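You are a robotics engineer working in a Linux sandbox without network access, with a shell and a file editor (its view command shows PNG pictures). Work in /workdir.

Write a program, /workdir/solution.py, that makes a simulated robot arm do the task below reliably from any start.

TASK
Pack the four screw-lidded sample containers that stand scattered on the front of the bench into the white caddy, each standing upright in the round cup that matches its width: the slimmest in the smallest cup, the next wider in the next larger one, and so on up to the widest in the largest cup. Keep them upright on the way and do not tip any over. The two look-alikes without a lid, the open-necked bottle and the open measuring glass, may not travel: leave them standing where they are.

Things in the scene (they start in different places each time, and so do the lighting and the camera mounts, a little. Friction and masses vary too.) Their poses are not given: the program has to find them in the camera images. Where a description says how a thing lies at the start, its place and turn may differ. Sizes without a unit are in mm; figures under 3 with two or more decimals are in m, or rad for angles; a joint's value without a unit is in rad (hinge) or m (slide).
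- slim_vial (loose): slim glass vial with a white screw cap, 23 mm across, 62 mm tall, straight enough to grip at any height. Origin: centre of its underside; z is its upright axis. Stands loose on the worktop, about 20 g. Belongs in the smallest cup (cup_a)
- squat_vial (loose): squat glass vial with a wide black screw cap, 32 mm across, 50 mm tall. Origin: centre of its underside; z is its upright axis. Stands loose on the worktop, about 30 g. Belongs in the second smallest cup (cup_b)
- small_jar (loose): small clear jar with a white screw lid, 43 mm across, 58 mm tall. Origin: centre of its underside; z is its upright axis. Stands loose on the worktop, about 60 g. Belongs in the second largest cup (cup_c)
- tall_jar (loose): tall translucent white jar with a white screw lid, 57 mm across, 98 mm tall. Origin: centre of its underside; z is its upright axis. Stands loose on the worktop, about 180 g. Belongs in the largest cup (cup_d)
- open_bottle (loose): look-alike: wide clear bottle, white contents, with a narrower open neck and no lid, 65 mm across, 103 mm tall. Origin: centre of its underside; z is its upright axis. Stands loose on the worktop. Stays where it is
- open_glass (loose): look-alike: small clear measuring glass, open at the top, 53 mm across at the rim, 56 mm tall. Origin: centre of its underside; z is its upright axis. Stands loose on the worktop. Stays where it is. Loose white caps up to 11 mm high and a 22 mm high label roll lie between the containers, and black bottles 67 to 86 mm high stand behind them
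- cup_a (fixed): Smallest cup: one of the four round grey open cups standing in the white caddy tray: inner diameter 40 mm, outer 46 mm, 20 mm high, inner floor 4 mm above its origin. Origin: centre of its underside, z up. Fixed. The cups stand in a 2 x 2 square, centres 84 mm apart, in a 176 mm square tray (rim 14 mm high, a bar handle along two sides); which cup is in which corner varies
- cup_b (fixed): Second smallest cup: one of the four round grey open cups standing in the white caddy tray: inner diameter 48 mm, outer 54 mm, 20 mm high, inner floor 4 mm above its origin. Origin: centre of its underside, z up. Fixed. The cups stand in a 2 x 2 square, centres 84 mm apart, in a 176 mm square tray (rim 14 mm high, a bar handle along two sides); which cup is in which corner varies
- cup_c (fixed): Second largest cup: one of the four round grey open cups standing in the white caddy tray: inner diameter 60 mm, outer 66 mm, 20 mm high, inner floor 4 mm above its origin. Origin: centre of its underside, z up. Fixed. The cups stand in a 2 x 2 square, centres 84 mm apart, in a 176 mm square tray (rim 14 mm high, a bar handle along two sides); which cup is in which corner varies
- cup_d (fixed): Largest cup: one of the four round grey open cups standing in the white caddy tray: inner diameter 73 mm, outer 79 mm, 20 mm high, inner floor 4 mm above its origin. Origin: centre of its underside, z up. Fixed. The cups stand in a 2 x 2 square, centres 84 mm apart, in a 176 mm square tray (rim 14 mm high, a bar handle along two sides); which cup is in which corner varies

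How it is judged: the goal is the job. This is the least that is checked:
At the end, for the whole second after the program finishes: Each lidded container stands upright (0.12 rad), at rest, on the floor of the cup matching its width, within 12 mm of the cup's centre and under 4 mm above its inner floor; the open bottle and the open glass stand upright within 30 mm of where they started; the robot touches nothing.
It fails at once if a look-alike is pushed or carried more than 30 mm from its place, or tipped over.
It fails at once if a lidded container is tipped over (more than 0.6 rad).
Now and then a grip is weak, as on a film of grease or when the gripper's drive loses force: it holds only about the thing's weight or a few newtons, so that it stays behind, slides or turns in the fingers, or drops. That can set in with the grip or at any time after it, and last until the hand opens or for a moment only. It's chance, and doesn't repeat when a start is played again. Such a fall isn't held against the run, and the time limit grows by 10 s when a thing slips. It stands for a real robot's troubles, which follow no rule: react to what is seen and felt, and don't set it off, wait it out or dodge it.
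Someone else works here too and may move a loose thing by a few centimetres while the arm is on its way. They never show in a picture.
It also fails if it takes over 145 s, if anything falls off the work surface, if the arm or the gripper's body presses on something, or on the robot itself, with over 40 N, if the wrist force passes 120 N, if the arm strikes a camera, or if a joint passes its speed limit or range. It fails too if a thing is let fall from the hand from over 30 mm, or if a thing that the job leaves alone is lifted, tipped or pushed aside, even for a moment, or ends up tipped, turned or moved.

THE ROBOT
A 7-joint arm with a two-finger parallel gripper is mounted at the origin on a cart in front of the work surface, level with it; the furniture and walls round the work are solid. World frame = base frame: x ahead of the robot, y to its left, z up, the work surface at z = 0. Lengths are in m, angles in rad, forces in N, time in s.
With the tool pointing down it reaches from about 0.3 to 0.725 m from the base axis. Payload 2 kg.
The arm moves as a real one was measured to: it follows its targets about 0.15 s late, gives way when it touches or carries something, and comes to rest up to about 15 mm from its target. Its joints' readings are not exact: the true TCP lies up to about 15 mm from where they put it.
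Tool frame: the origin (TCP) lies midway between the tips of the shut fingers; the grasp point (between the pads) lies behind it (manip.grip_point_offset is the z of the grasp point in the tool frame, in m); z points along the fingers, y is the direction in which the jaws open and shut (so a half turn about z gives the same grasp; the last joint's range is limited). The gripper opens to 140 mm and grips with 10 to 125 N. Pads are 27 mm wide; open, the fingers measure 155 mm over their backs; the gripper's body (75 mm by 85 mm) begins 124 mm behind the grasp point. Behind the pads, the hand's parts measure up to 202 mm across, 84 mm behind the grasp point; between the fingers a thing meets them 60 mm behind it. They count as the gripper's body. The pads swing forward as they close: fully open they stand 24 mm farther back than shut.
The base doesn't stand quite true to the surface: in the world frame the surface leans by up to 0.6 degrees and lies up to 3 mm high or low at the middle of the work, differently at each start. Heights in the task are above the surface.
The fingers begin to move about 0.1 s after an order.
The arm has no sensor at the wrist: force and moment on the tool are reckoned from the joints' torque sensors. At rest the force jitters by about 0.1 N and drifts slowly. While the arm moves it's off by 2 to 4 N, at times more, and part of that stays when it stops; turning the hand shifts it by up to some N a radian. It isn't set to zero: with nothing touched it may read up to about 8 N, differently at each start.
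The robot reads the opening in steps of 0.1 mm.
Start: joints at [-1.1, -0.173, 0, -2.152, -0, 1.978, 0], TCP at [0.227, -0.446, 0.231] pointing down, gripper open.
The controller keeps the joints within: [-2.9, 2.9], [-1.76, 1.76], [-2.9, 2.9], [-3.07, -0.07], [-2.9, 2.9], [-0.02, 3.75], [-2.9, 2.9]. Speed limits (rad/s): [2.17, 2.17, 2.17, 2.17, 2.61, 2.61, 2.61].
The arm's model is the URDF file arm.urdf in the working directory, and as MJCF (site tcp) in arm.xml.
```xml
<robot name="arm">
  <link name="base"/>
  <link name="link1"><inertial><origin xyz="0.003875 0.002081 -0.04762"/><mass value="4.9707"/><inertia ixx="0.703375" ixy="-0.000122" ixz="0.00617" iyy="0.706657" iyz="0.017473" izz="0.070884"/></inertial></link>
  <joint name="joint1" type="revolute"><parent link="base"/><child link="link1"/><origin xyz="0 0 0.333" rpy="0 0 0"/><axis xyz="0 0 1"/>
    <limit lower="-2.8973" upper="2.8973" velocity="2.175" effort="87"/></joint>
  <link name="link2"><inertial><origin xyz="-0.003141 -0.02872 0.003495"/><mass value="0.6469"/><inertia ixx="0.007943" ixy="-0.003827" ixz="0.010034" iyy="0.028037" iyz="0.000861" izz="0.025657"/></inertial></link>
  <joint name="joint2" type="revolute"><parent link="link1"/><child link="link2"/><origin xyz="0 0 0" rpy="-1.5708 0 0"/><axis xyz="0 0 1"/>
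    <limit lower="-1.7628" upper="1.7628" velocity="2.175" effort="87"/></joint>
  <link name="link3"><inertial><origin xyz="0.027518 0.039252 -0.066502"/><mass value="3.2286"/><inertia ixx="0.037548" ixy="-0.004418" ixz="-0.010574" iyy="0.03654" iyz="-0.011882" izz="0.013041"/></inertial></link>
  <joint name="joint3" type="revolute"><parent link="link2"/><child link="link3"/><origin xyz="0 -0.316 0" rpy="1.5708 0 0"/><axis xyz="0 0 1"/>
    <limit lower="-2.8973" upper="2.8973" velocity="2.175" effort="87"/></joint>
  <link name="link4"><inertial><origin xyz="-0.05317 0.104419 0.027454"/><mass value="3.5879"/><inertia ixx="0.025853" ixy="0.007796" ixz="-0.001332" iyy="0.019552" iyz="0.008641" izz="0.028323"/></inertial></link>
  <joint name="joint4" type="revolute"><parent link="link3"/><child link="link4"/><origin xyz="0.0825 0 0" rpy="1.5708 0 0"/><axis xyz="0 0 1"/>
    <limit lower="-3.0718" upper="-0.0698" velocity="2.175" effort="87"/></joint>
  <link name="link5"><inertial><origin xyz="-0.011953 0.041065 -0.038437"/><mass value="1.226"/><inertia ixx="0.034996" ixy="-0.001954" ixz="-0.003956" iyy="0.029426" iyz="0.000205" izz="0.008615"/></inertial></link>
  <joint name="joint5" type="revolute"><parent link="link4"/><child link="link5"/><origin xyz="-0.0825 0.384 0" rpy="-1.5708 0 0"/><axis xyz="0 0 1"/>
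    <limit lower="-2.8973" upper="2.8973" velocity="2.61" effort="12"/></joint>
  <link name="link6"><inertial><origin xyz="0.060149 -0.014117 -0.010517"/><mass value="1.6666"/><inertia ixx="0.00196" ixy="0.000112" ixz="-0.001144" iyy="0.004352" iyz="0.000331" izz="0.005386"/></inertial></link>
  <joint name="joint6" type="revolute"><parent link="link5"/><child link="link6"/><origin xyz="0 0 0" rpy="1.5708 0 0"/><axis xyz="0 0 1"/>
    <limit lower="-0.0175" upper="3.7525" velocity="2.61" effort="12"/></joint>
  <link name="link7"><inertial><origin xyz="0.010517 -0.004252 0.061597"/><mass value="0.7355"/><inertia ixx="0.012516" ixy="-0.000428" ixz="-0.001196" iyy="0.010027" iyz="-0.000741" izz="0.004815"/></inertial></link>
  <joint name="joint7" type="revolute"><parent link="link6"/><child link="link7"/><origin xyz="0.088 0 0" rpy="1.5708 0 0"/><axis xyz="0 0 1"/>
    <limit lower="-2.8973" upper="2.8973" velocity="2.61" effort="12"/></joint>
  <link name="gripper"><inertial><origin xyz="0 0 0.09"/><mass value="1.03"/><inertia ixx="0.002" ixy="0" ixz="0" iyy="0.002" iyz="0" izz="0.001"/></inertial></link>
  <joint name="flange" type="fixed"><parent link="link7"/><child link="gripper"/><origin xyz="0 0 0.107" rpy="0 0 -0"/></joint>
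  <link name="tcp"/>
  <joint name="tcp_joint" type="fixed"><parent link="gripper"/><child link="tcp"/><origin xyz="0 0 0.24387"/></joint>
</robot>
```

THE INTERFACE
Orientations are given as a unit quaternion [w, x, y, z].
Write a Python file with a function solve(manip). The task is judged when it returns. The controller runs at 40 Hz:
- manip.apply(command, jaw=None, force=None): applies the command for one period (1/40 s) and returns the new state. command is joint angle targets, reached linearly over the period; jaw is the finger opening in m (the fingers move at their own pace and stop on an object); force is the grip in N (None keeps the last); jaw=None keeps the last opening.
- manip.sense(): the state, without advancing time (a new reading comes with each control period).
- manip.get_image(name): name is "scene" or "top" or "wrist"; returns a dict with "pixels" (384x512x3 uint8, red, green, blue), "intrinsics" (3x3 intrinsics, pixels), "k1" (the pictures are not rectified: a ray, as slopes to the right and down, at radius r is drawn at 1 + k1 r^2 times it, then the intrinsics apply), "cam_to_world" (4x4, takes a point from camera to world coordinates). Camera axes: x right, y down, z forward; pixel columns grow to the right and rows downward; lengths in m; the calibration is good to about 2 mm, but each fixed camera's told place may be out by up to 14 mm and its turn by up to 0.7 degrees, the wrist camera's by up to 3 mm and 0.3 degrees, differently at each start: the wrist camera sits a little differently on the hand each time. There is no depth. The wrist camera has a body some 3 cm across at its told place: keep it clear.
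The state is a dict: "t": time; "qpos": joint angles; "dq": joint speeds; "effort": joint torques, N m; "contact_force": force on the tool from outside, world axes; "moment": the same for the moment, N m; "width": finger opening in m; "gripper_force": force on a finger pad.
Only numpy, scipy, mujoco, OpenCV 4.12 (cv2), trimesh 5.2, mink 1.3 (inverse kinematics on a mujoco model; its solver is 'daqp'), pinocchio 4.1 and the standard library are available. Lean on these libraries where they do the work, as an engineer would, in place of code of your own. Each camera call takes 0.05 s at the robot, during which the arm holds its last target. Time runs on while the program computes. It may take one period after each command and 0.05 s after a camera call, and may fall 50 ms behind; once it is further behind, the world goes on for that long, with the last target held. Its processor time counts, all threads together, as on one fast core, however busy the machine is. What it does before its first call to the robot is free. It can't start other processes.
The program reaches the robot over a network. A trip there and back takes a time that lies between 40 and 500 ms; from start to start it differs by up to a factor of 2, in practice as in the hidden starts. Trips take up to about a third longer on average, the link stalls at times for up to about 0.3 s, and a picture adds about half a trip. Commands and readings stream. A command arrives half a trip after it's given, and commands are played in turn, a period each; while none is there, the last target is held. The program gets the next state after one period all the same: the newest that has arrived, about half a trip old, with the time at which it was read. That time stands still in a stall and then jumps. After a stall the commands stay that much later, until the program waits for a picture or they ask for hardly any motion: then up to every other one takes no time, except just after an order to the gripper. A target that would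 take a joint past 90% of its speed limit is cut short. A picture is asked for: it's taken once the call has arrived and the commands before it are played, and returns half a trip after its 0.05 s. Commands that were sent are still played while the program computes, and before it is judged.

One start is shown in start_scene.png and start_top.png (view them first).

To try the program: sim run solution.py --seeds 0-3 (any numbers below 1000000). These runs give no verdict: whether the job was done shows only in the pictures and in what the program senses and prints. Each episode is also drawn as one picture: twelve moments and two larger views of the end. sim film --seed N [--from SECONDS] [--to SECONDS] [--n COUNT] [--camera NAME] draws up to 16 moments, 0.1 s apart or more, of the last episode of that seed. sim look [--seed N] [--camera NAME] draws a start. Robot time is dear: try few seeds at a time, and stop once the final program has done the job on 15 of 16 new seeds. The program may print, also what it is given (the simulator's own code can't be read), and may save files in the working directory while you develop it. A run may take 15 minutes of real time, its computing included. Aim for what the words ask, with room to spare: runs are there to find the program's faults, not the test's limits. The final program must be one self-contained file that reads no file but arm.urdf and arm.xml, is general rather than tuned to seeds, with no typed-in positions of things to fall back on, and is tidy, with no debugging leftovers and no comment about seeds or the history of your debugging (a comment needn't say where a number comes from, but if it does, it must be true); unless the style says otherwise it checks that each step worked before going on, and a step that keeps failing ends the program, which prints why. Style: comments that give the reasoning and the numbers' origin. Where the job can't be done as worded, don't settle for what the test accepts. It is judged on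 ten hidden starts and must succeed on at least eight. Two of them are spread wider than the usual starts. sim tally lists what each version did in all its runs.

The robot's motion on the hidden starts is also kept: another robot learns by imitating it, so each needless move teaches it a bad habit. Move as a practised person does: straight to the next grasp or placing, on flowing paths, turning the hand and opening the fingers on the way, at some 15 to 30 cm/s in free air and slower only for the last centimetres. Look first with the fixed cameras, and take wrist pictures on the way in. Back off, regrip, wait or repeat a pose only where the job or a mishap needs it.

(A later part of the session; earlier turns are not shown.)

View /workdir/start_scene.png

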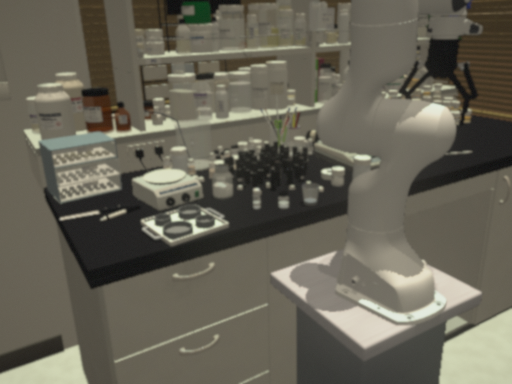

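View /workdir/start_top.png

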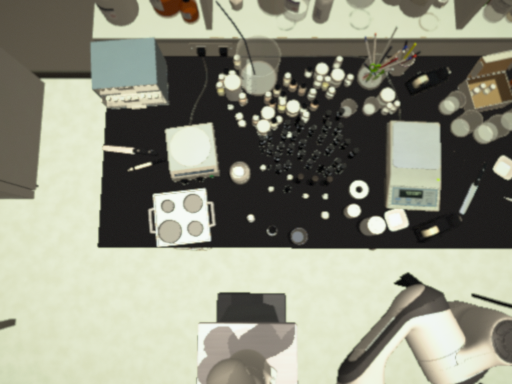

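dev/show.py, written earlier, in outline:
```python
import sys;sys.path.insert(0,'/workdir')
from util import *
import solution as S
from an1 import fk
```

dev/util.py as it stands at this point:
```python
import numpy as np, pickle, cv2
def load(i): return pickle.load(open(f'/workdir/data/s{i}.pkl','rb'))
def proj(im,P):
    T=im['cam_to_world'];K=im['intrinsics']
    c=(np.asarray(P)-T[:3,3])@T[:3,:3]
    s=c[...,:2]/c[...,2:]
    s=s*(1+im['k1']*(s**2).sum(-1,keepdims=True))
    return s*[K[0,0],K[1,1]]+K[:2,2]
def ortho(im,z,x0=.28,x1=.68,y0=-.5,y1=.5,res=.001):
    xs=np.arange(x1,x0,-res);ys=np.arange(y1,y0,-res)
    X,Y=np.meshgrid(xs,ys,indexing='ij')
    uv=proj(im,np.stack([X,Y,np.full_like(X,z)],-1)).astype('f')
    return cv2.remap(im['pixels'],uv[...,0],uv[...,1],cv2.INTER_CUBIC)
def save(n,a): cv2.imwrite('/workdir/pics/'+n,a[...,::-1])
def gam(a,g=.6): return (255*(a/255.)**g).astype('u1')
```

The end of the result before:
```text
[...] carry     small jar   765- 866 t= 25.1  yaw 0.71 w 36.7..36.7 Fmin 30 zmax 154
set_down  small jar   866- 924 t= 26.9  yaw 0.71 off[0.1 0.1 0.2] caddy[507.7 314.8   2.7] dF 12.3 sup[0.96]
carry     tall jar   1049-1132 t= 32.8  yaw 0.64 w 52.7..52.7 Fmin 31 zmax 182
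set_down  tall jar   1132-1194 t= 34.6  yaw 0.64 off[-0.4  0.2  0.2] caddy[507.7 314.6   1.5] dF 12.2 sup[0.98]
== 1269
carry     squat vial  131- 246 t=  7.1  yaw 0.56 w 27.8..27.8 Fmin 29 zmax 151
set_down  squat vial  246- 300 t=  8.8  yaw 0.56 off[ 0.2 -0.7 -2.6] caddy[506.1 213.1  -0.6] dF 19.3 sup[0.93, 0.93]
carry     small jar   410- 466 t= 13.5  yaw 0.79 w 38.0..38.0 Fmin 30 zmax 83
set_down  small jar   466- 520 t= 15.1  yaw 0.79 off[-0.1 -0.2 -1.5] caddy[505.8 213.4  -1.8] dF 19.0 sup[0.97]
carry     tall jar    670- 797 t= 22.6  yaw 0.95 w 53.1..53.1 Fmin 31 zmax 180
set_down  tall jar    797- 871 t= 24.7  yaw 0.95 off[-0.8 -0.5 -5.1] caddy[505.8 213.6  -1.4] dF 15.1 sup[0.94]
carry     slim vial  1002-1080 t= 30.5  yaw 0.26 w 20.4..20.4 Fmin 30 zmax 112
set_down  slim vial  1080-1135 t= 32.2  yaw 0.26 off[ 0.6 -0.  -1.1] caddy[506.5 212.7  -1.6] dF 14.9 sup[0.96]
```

```bash
cd /workdir; cat > dev/drop.py <<'EOF'
import numpy as np
src=open('dev/wrap.py').read();W={};exec(src,W);S=W['S'];Rec=W['Rec']
st=dict(at=None,n=0,done=set())
rng=np.random.default_rng()
oa=Rec.apply
def apply(s,c,j=None,f=None):
    if st['at'] is not None:
        if st['n']>0 or np.linalg.norm(s.arm.goal[:2]-st['p'])>st['at']:
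            if st['n']==0: print('DROP at',np.round(s.arm.goal[:3],3))
            st['n']+=1;j=st['w']
            if st['n']>7: st['at']=None
    return oa(s,c,j,f)
Rec.apply=apply
oc=S.Job.carry
def carry(self,thing):
    if thing.kind.name not in st['done'] and (not ONLY or thing.kind.name.split()[0] in ONLY) and len(st['done'])<MAXN:
        st['done'].add(thing.kind.name)
        st.update(at=rng.uniform(*RANGE)*S.apart(thing.position,self.scene.cup(thing.kind)),n=0,p=thing.position[:2].copy(),w=2*thing.kind.radius+.004)
    try: oc(self,thing)
    except S.Failure as e:
        if not SKIP: raise
        print('FAIL',thing.kind.name,e);thing.packed=True;raise S.Mishap('skip')
S.Job.carry=carry
SKIP=True;ONLY=[];MAXN=4;RANGE=(.1,.75)
solve=W['solve']
EOF
sim run dev/drop.py --seeds 20-22 | tee /tmp/o; cd dev; python show.py $(grep tag /tmp/o | awk '{print $2}') > /tmp/s
```

```text
seed 20: ran (1.61 s, 0.07 s of it while the program computed)
  peaks (forces smoothed over 0.04 s; joint_speed as a share of its limit): {'wrist_N': 0.05, 'joint_speed': 0.0}
  printed:
    stopped: the caddy is not in the top picture
    tag 4412
seed 21: ran (30.87 s, 0.2 s of it while the program computed)
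  peaks (forces smoothed over 0.04 s; joint_speed as a share of its limit): {'wrist_N': 45.14, 'joint_speed': 0.45}
  printed:
    DROP at [ 0.534 -0.062  0.147]
    lost at 6.275 [0.53660112 0.01377305 0.14125517]
    FAIL squat vial lost it
    squat vial: skip
    DROP at [0.47  0.226 0.11 ]
    lost at 13.5333 [0.47457192 0.29565732 0.09454489]
    FAIL small jar lost it
    small jar: skip
    DROP at [0.515 0.12  0.099]
    lost at 19.9167 [0.53184993 0.19280305 0.09198873]
    FAIL slim vial lost it
    slim vial: skip
    DROP at [ 0.442 -0.09   0.18 ]
    stopped: on the rim
    tag 8486
seed 22: ran (28.5 s, 0.23 s of it while the program computed)
  peaks (forces smoothed over 0.04 s; joint_speed as a share of its limit): {'wrist_N': 5.71, 'joint_speed': 0.56}
  printed:
    DROP at [ 0.561 -0.208  0.147]
    lost at 6.2917 [ 0.53902289 -0.14055272  0.14801126]
    FAIL slim vial lost it
    slim vial: skip
    DROP at [0.496 0.099 0.138]
    lost at 12.675 [0.51108736 0.1640073  0.11099883]
    FAIL squat vial lost it
    squat vial: skip
    DROP at [0.552 0.025 0.085]
    lost at 18.4083 [0.55261806 0.09009986 0.09471173]
    FAIL small jar lost it
    small jar: skip
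    DROP at [ 0.435 -0.263  0.133]
    lost at 24.975 [ 0.4376342  -0.18543026  0.15193179]
    FAIL tall jar lost it
    tall jar: skip
    all four containers are packed
    tag 7657
seed 21 drawn, picture: /workdir/pics/film_39_21.png
seed 22 drawn, picture: /workdir/pics/film_39_22.png
3 run
Traceback (most recent call last):
  File "/workdir/dev/show.py", line 28, in <module>
    for t in sys.argv[1:]: run(t)
                           ~~~^^^
  File "/workdir/dev/show.py", line 25, in run
    ims=ims[1:];ims+=[ims[0]*0]*(-len(ims)%4)
                      ~~~^^^
IndexError: list index out of range
```

```bash
cd /workdir/dev; python show.py 8486 7657 >/tmp/s; python -c "
from show import *
log,pics,ev,fits=pickle.load(open('../data/run_4412.pkl','rb'));sh=pics[0][2];save('z.png',cv2.resize(sh['pixels'],None,fx=2,fy=2))
pickle.dump({'top':sh},open('../data/s14.pkl','wb'))
v=S.View(sh,sh['cam_to_world'],False);sc=S.Scene.__new__(S.Scene);sc.find_bench(v);print(sc.bench_pixels)
layers = [(S.TRAY, 1.0)] + [(S.cup_points(corner, .03), 0.55) for corner in S.CORNERS]
for y in np.radians(np.arange(-45,45,9)): print([(round(m,3),(f[:2,3]*1e3).round()) for m,f in S.match(v,layers,S.pose([.55,0,0],y),[.25,.6])])
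"
```

View /workdir/pics/z.png

View /workdir/pics/r8486.png

View /workdir/pics/r7657.png

```text
[[511 239]
 [485 240]
 [211 246]
 [119 248]
 [ 96 248]
 [ 94 247]
 [ 94 226]
 [ 97 124]
 [ 98 110]
 [156  56]
 [158  55]
 [190  46]
 [216  46]
 [406  50]
 [465  52]
 [467  53]
 [511 120]]
[(0.198, array([821., 604.])), (0.199, array([779., 606.])), (0.202, array([616., 599.]))]
[(0.196, array([775., 605.])), (0.196, array([804., 603.])), (0.199, array([730., 603.]))]
[(0.188, array([782., 599.])), (0.19, array([821., 597.])), (0.19, array([761., 598.]))]
[(0.188, array([ 690., -585.])), (0.192, array([ 715., -587.])), (0.196, array([821., 580.]))]
[(0.149, array([ 683., -589.])), (0.16, array([ 726., -591.])), (0.178, array([821., 574.]))]
[(0.123, array([ 683., -589.])), (0.13, array([ 729., -588.])), (0.163, array([ 301., -221.]))]
[(0.154, array([ 686., -589.])), (0.159, array([ 718., -591.])), (0.18, array([712., 180.]))]
[(0.19, array([ 708., -587.])), (0.197, array([821., 590.])), (0.197, array([ 292., -204.]))]
[(0.191, array([821., 604.])), (0.194, array([758., 591.])), (0.195, array([695., 599.]))]
[(0.196, array([814., 607.])), (0.197, array([779., 606.])), (0.199, array([740., 594.]))]
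```

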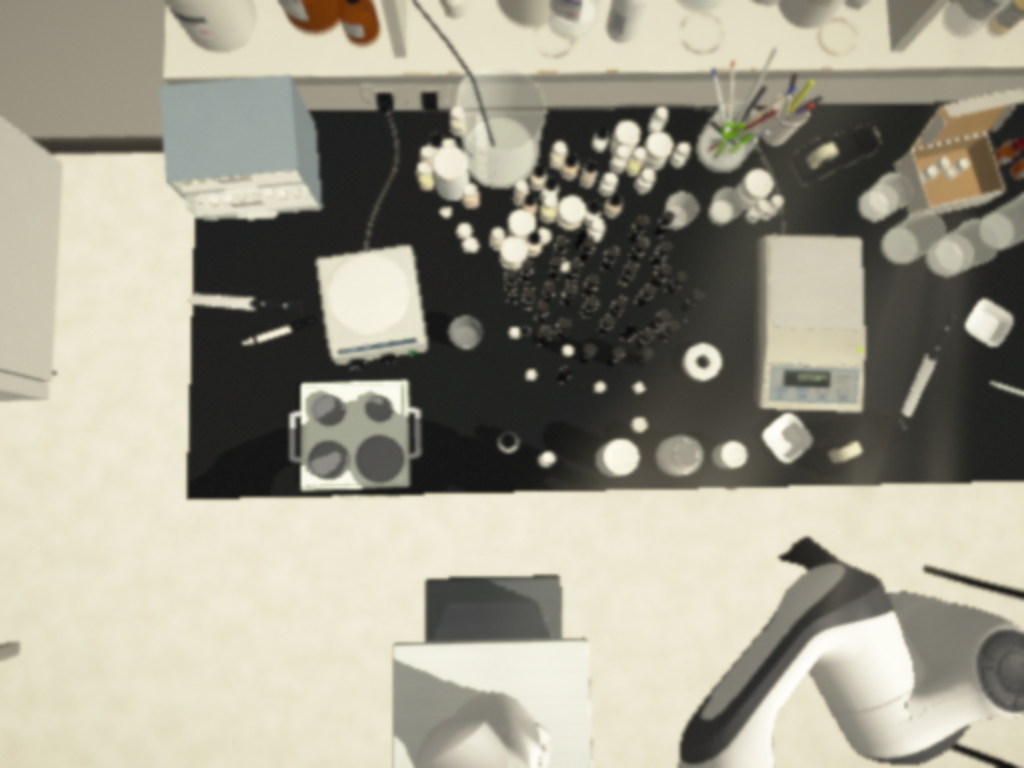

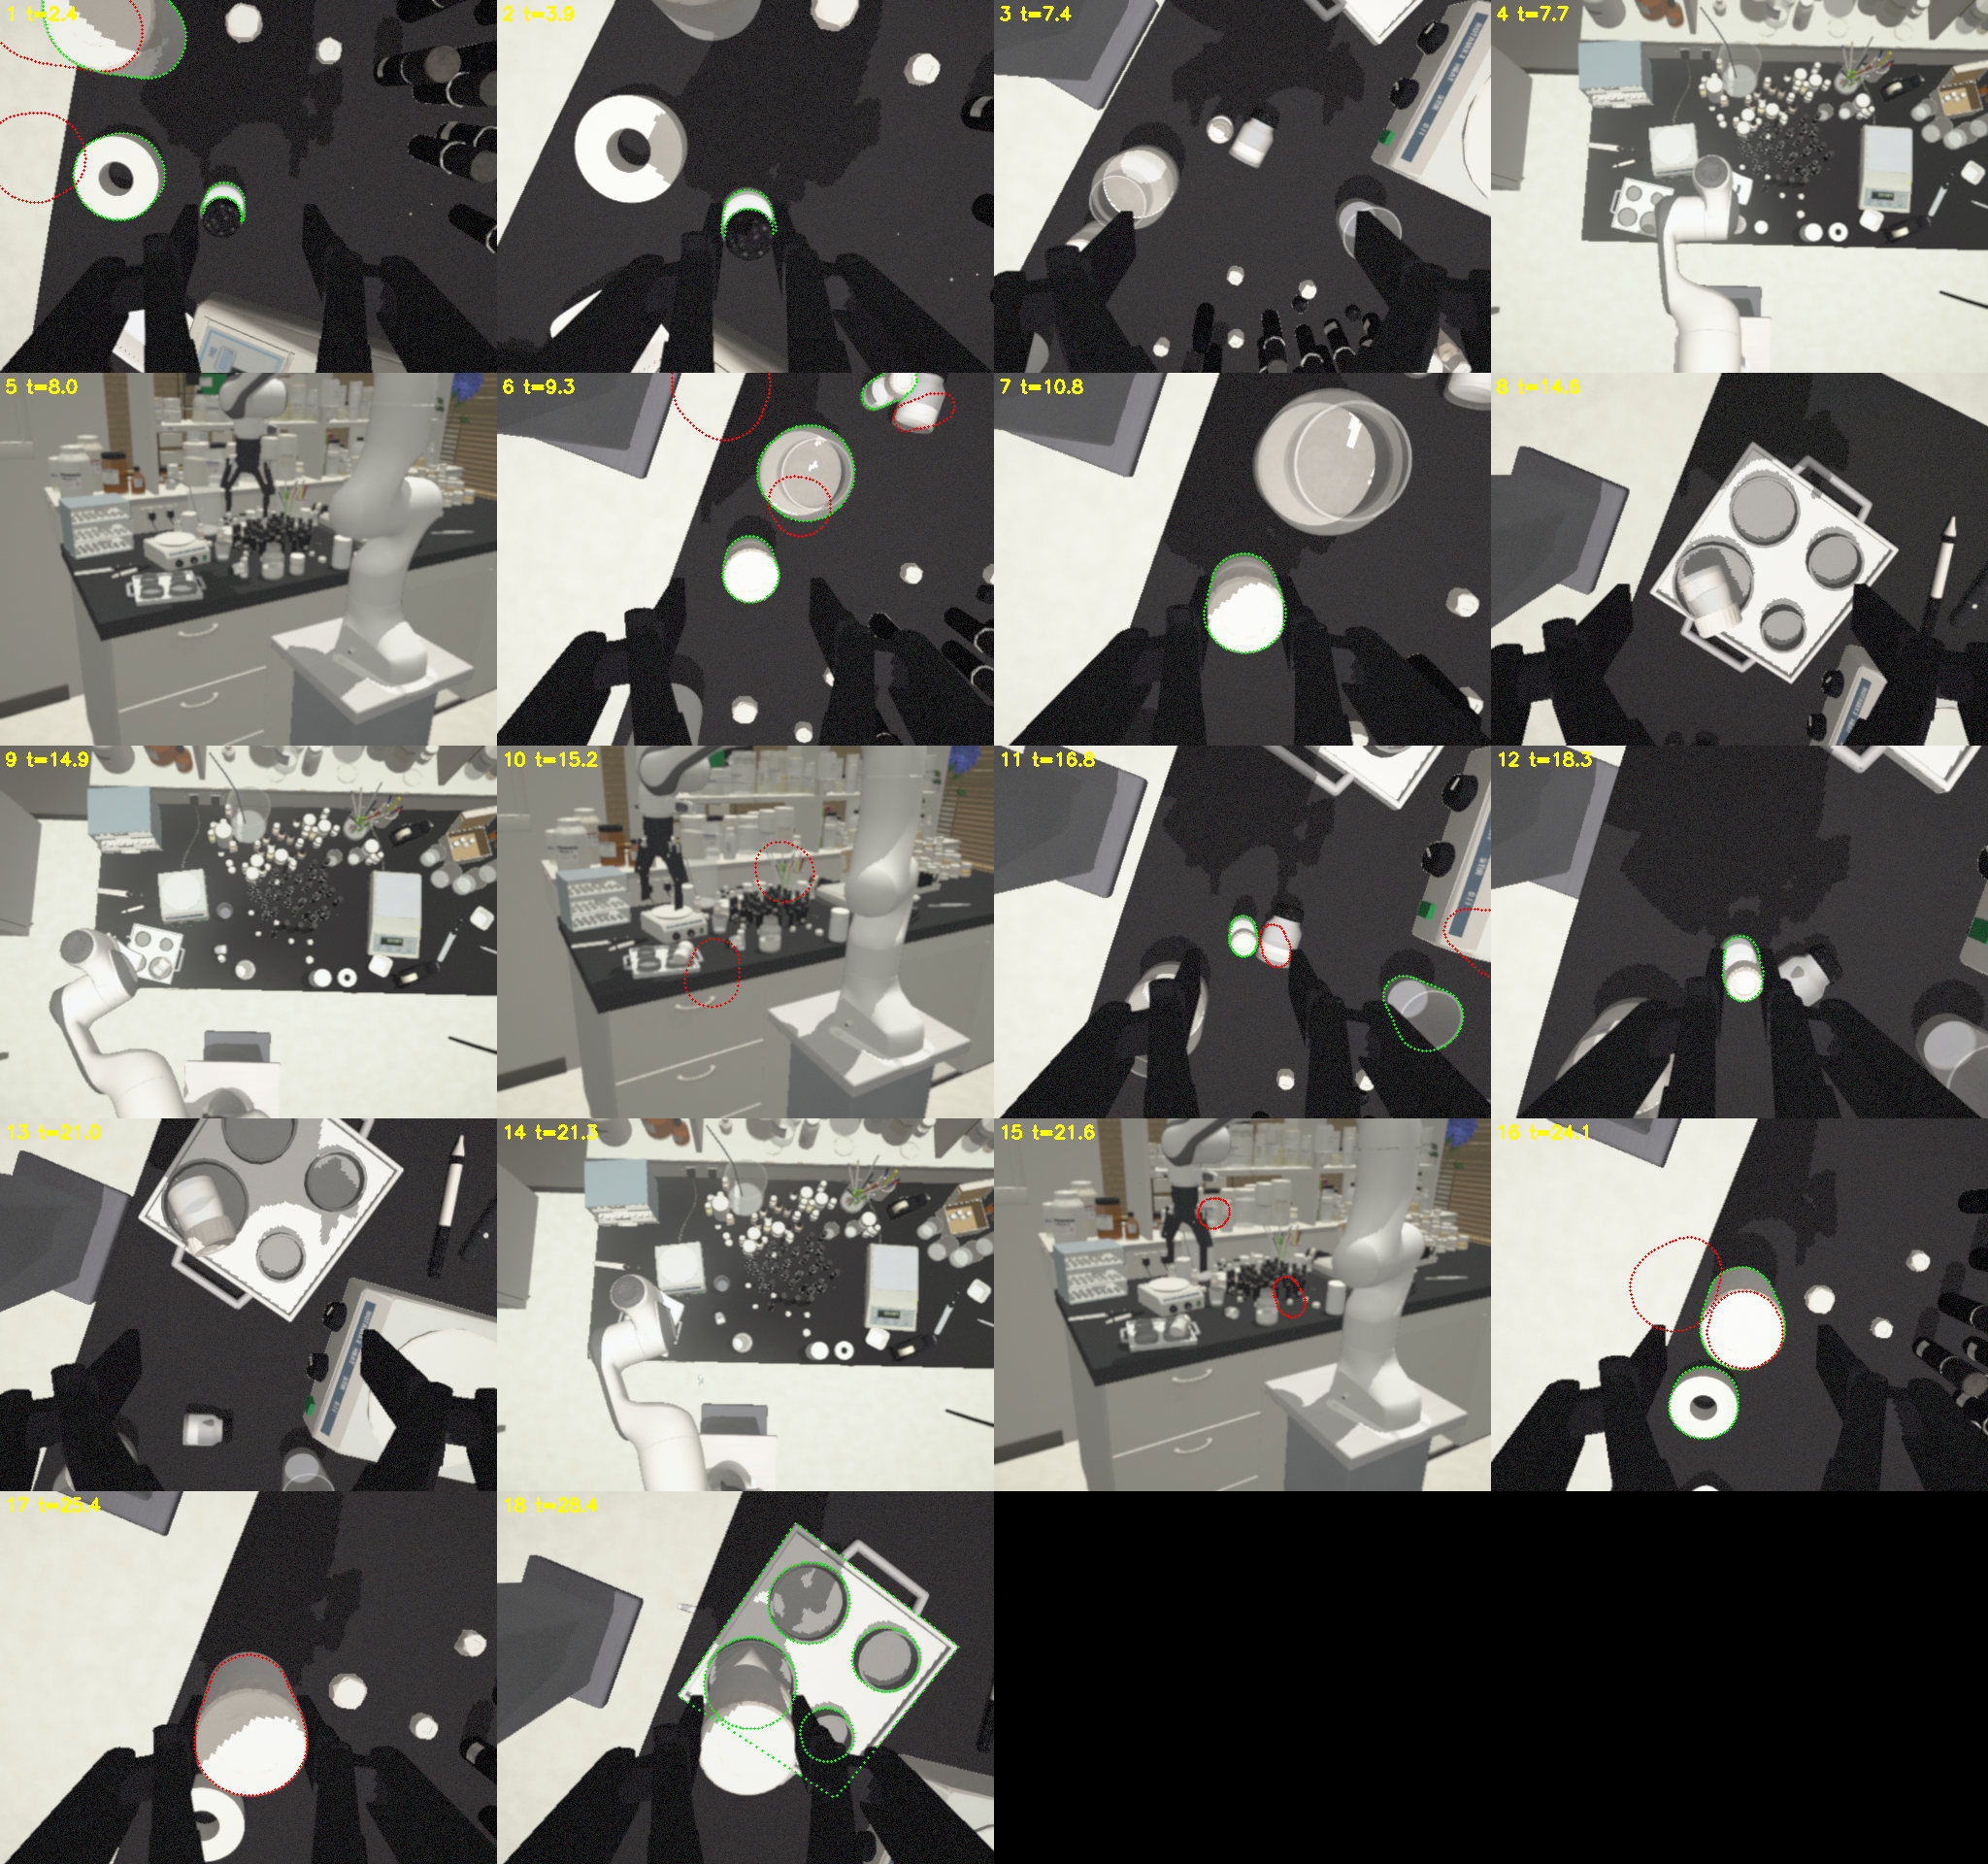

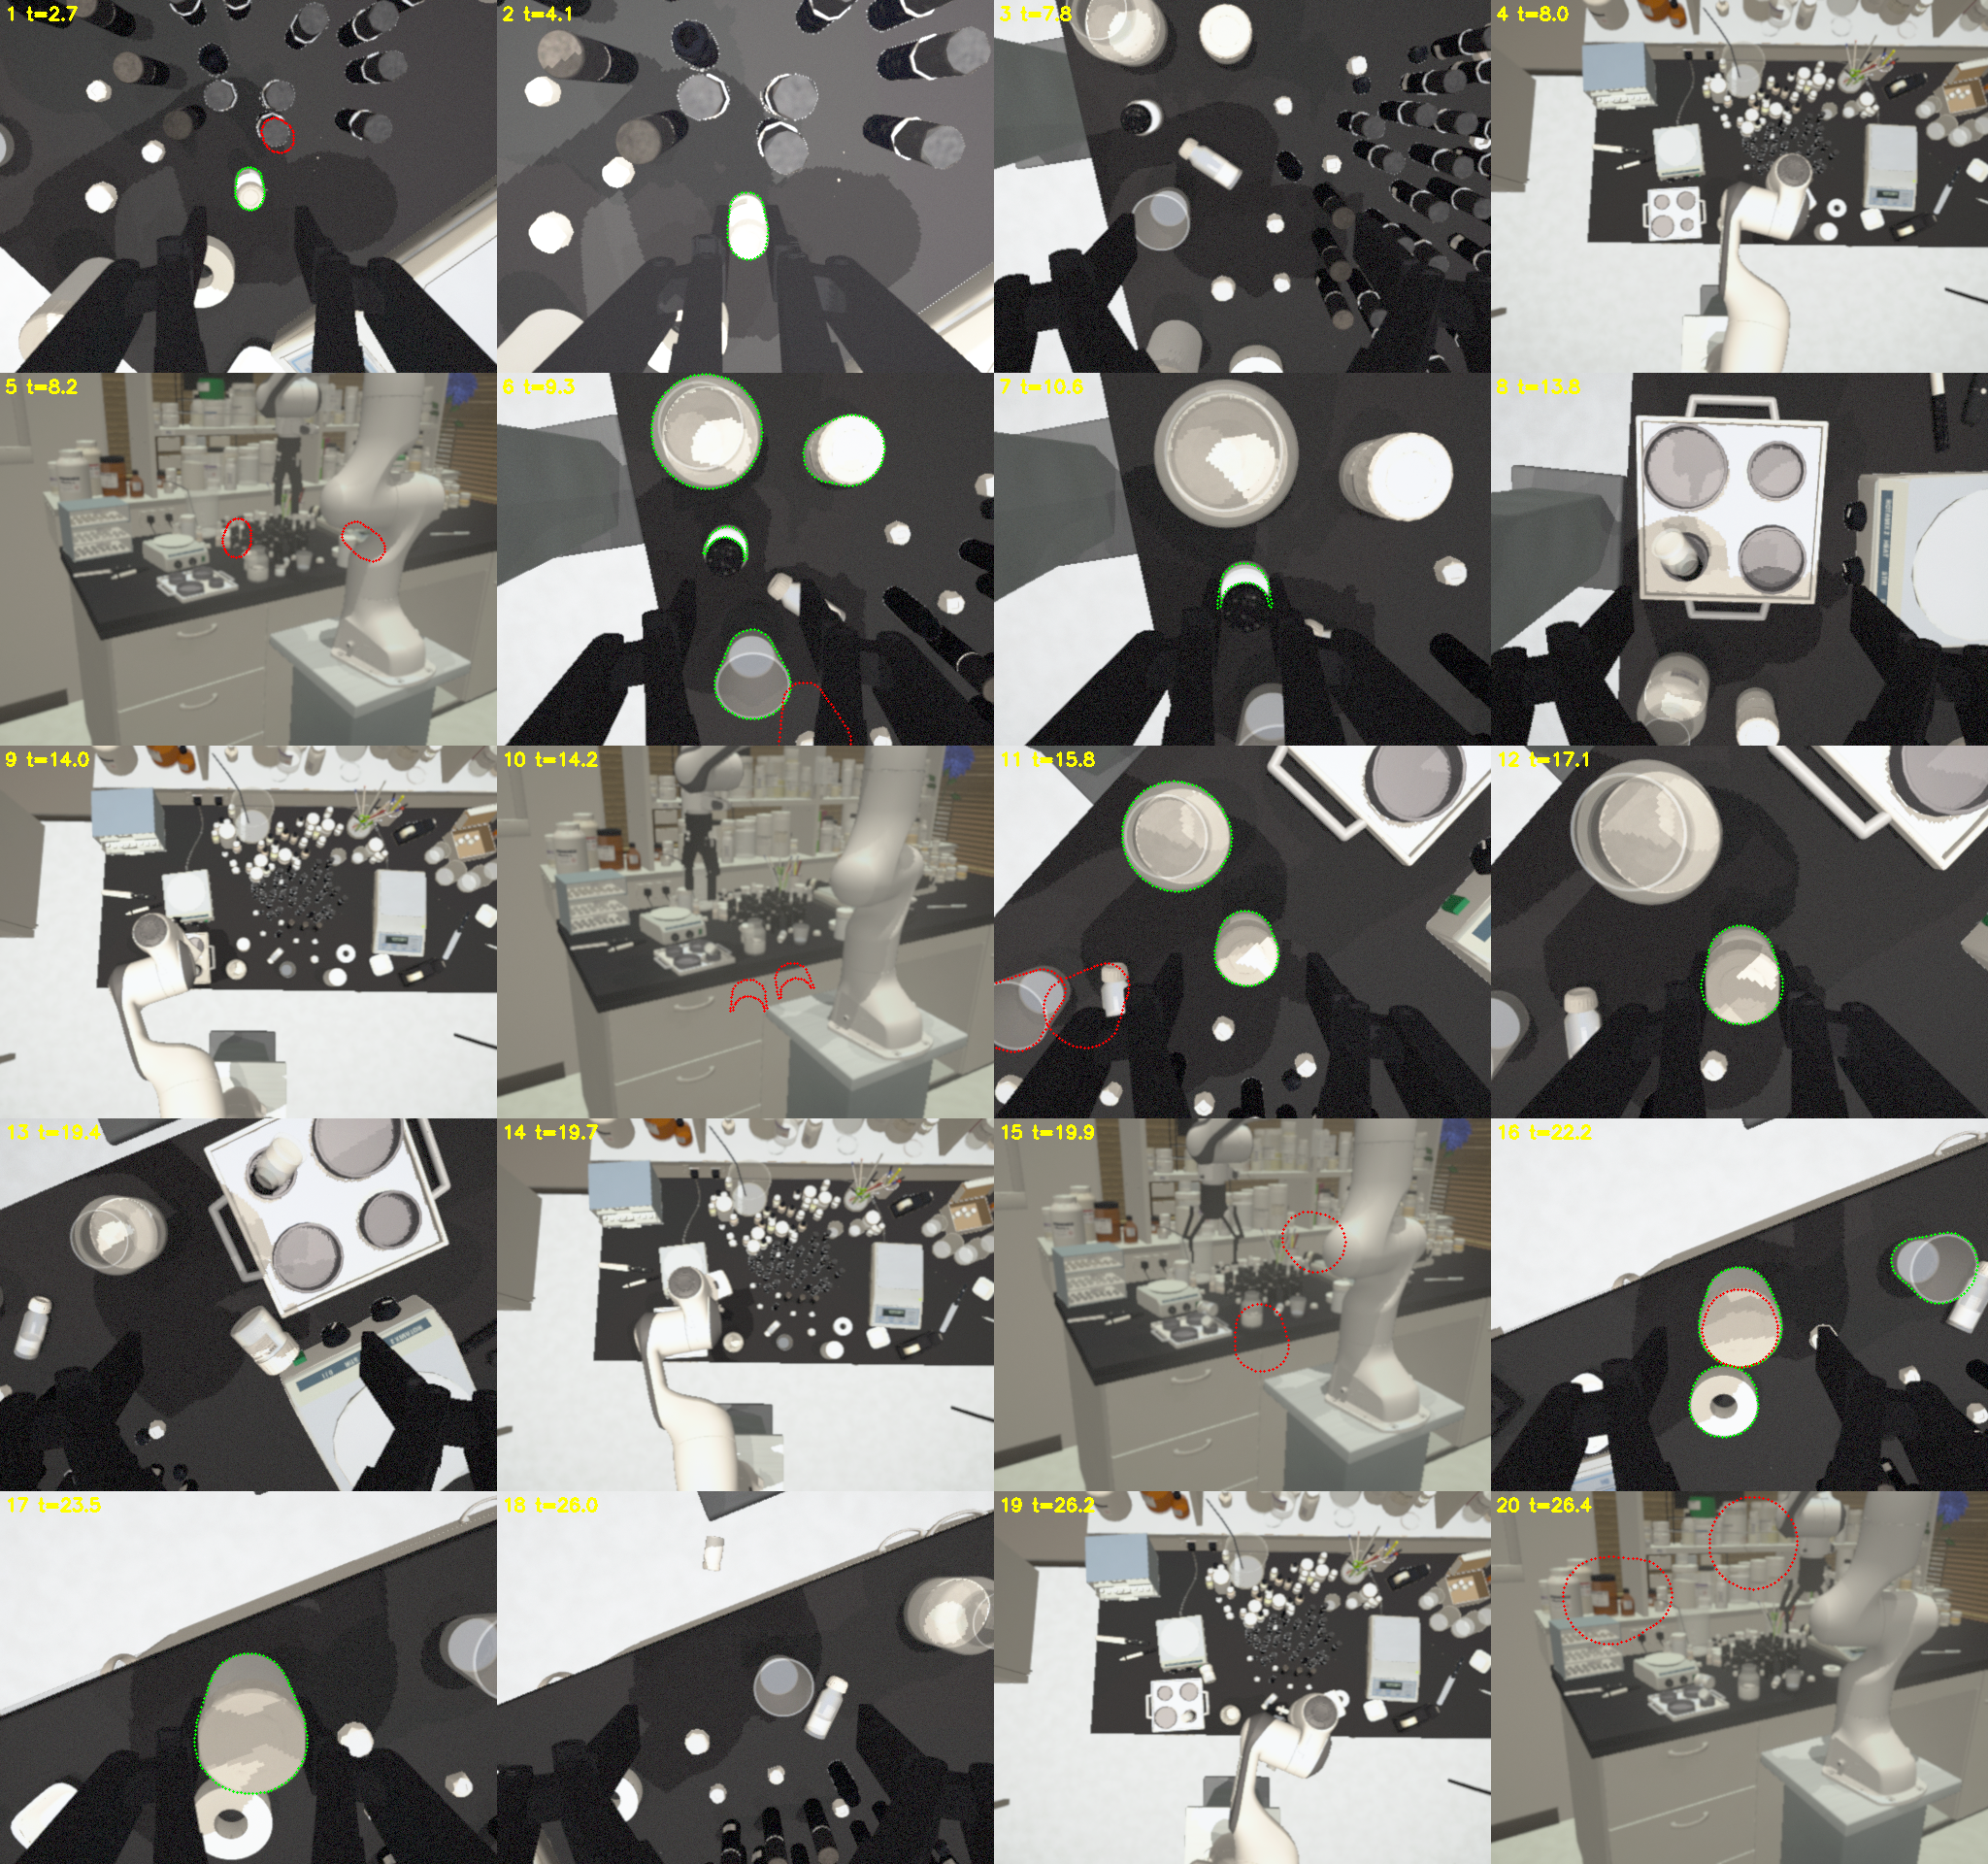

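```bash
cd /workdir; cat > dev/probe5.py <<'EOF'
import pickle,os
def solve(manip):
    out={'top':manip.get_image('top'),'scene':manip.get_image('scene')}
    tag='%07d'%(int(out['top']['cam_to_world'][:3,3].sum()*1e9)%10000000)
    pickle.dump(out,open('data/q_%s.pkl'%tag,'wb'));print('tag',tag)
EOF
sim run dev/probe5.py --seeds 100-139 > /tmp/o; paste <(grep -E '^seed' /tmp/o | awk '{print $2}' | tr -d :) <(grep tag /tmp/o | awk '{print $2}') | while read s t; do mv data/q_$t.pkl data/s$s.pkl; done; mv data/s14.pkl data/s20.pkl; cd dev; python -c "
from util import *
ims=[]
for i in range(100,140):
    a=gam(ortho(load(i)['top'],0.0,x0=.37,x1=.76,y0=-.5,y1=.5,res=.0021),.75).copy();cv2.putText(a,str(i),(5,20),0,.6,(255,0,0),2);ims.append(a)
save('z.png',np.vstack([np.hstack(ims[i:i+4]) for i in range(0,40,4)]))
"
```

View /workdir/pics/z.png

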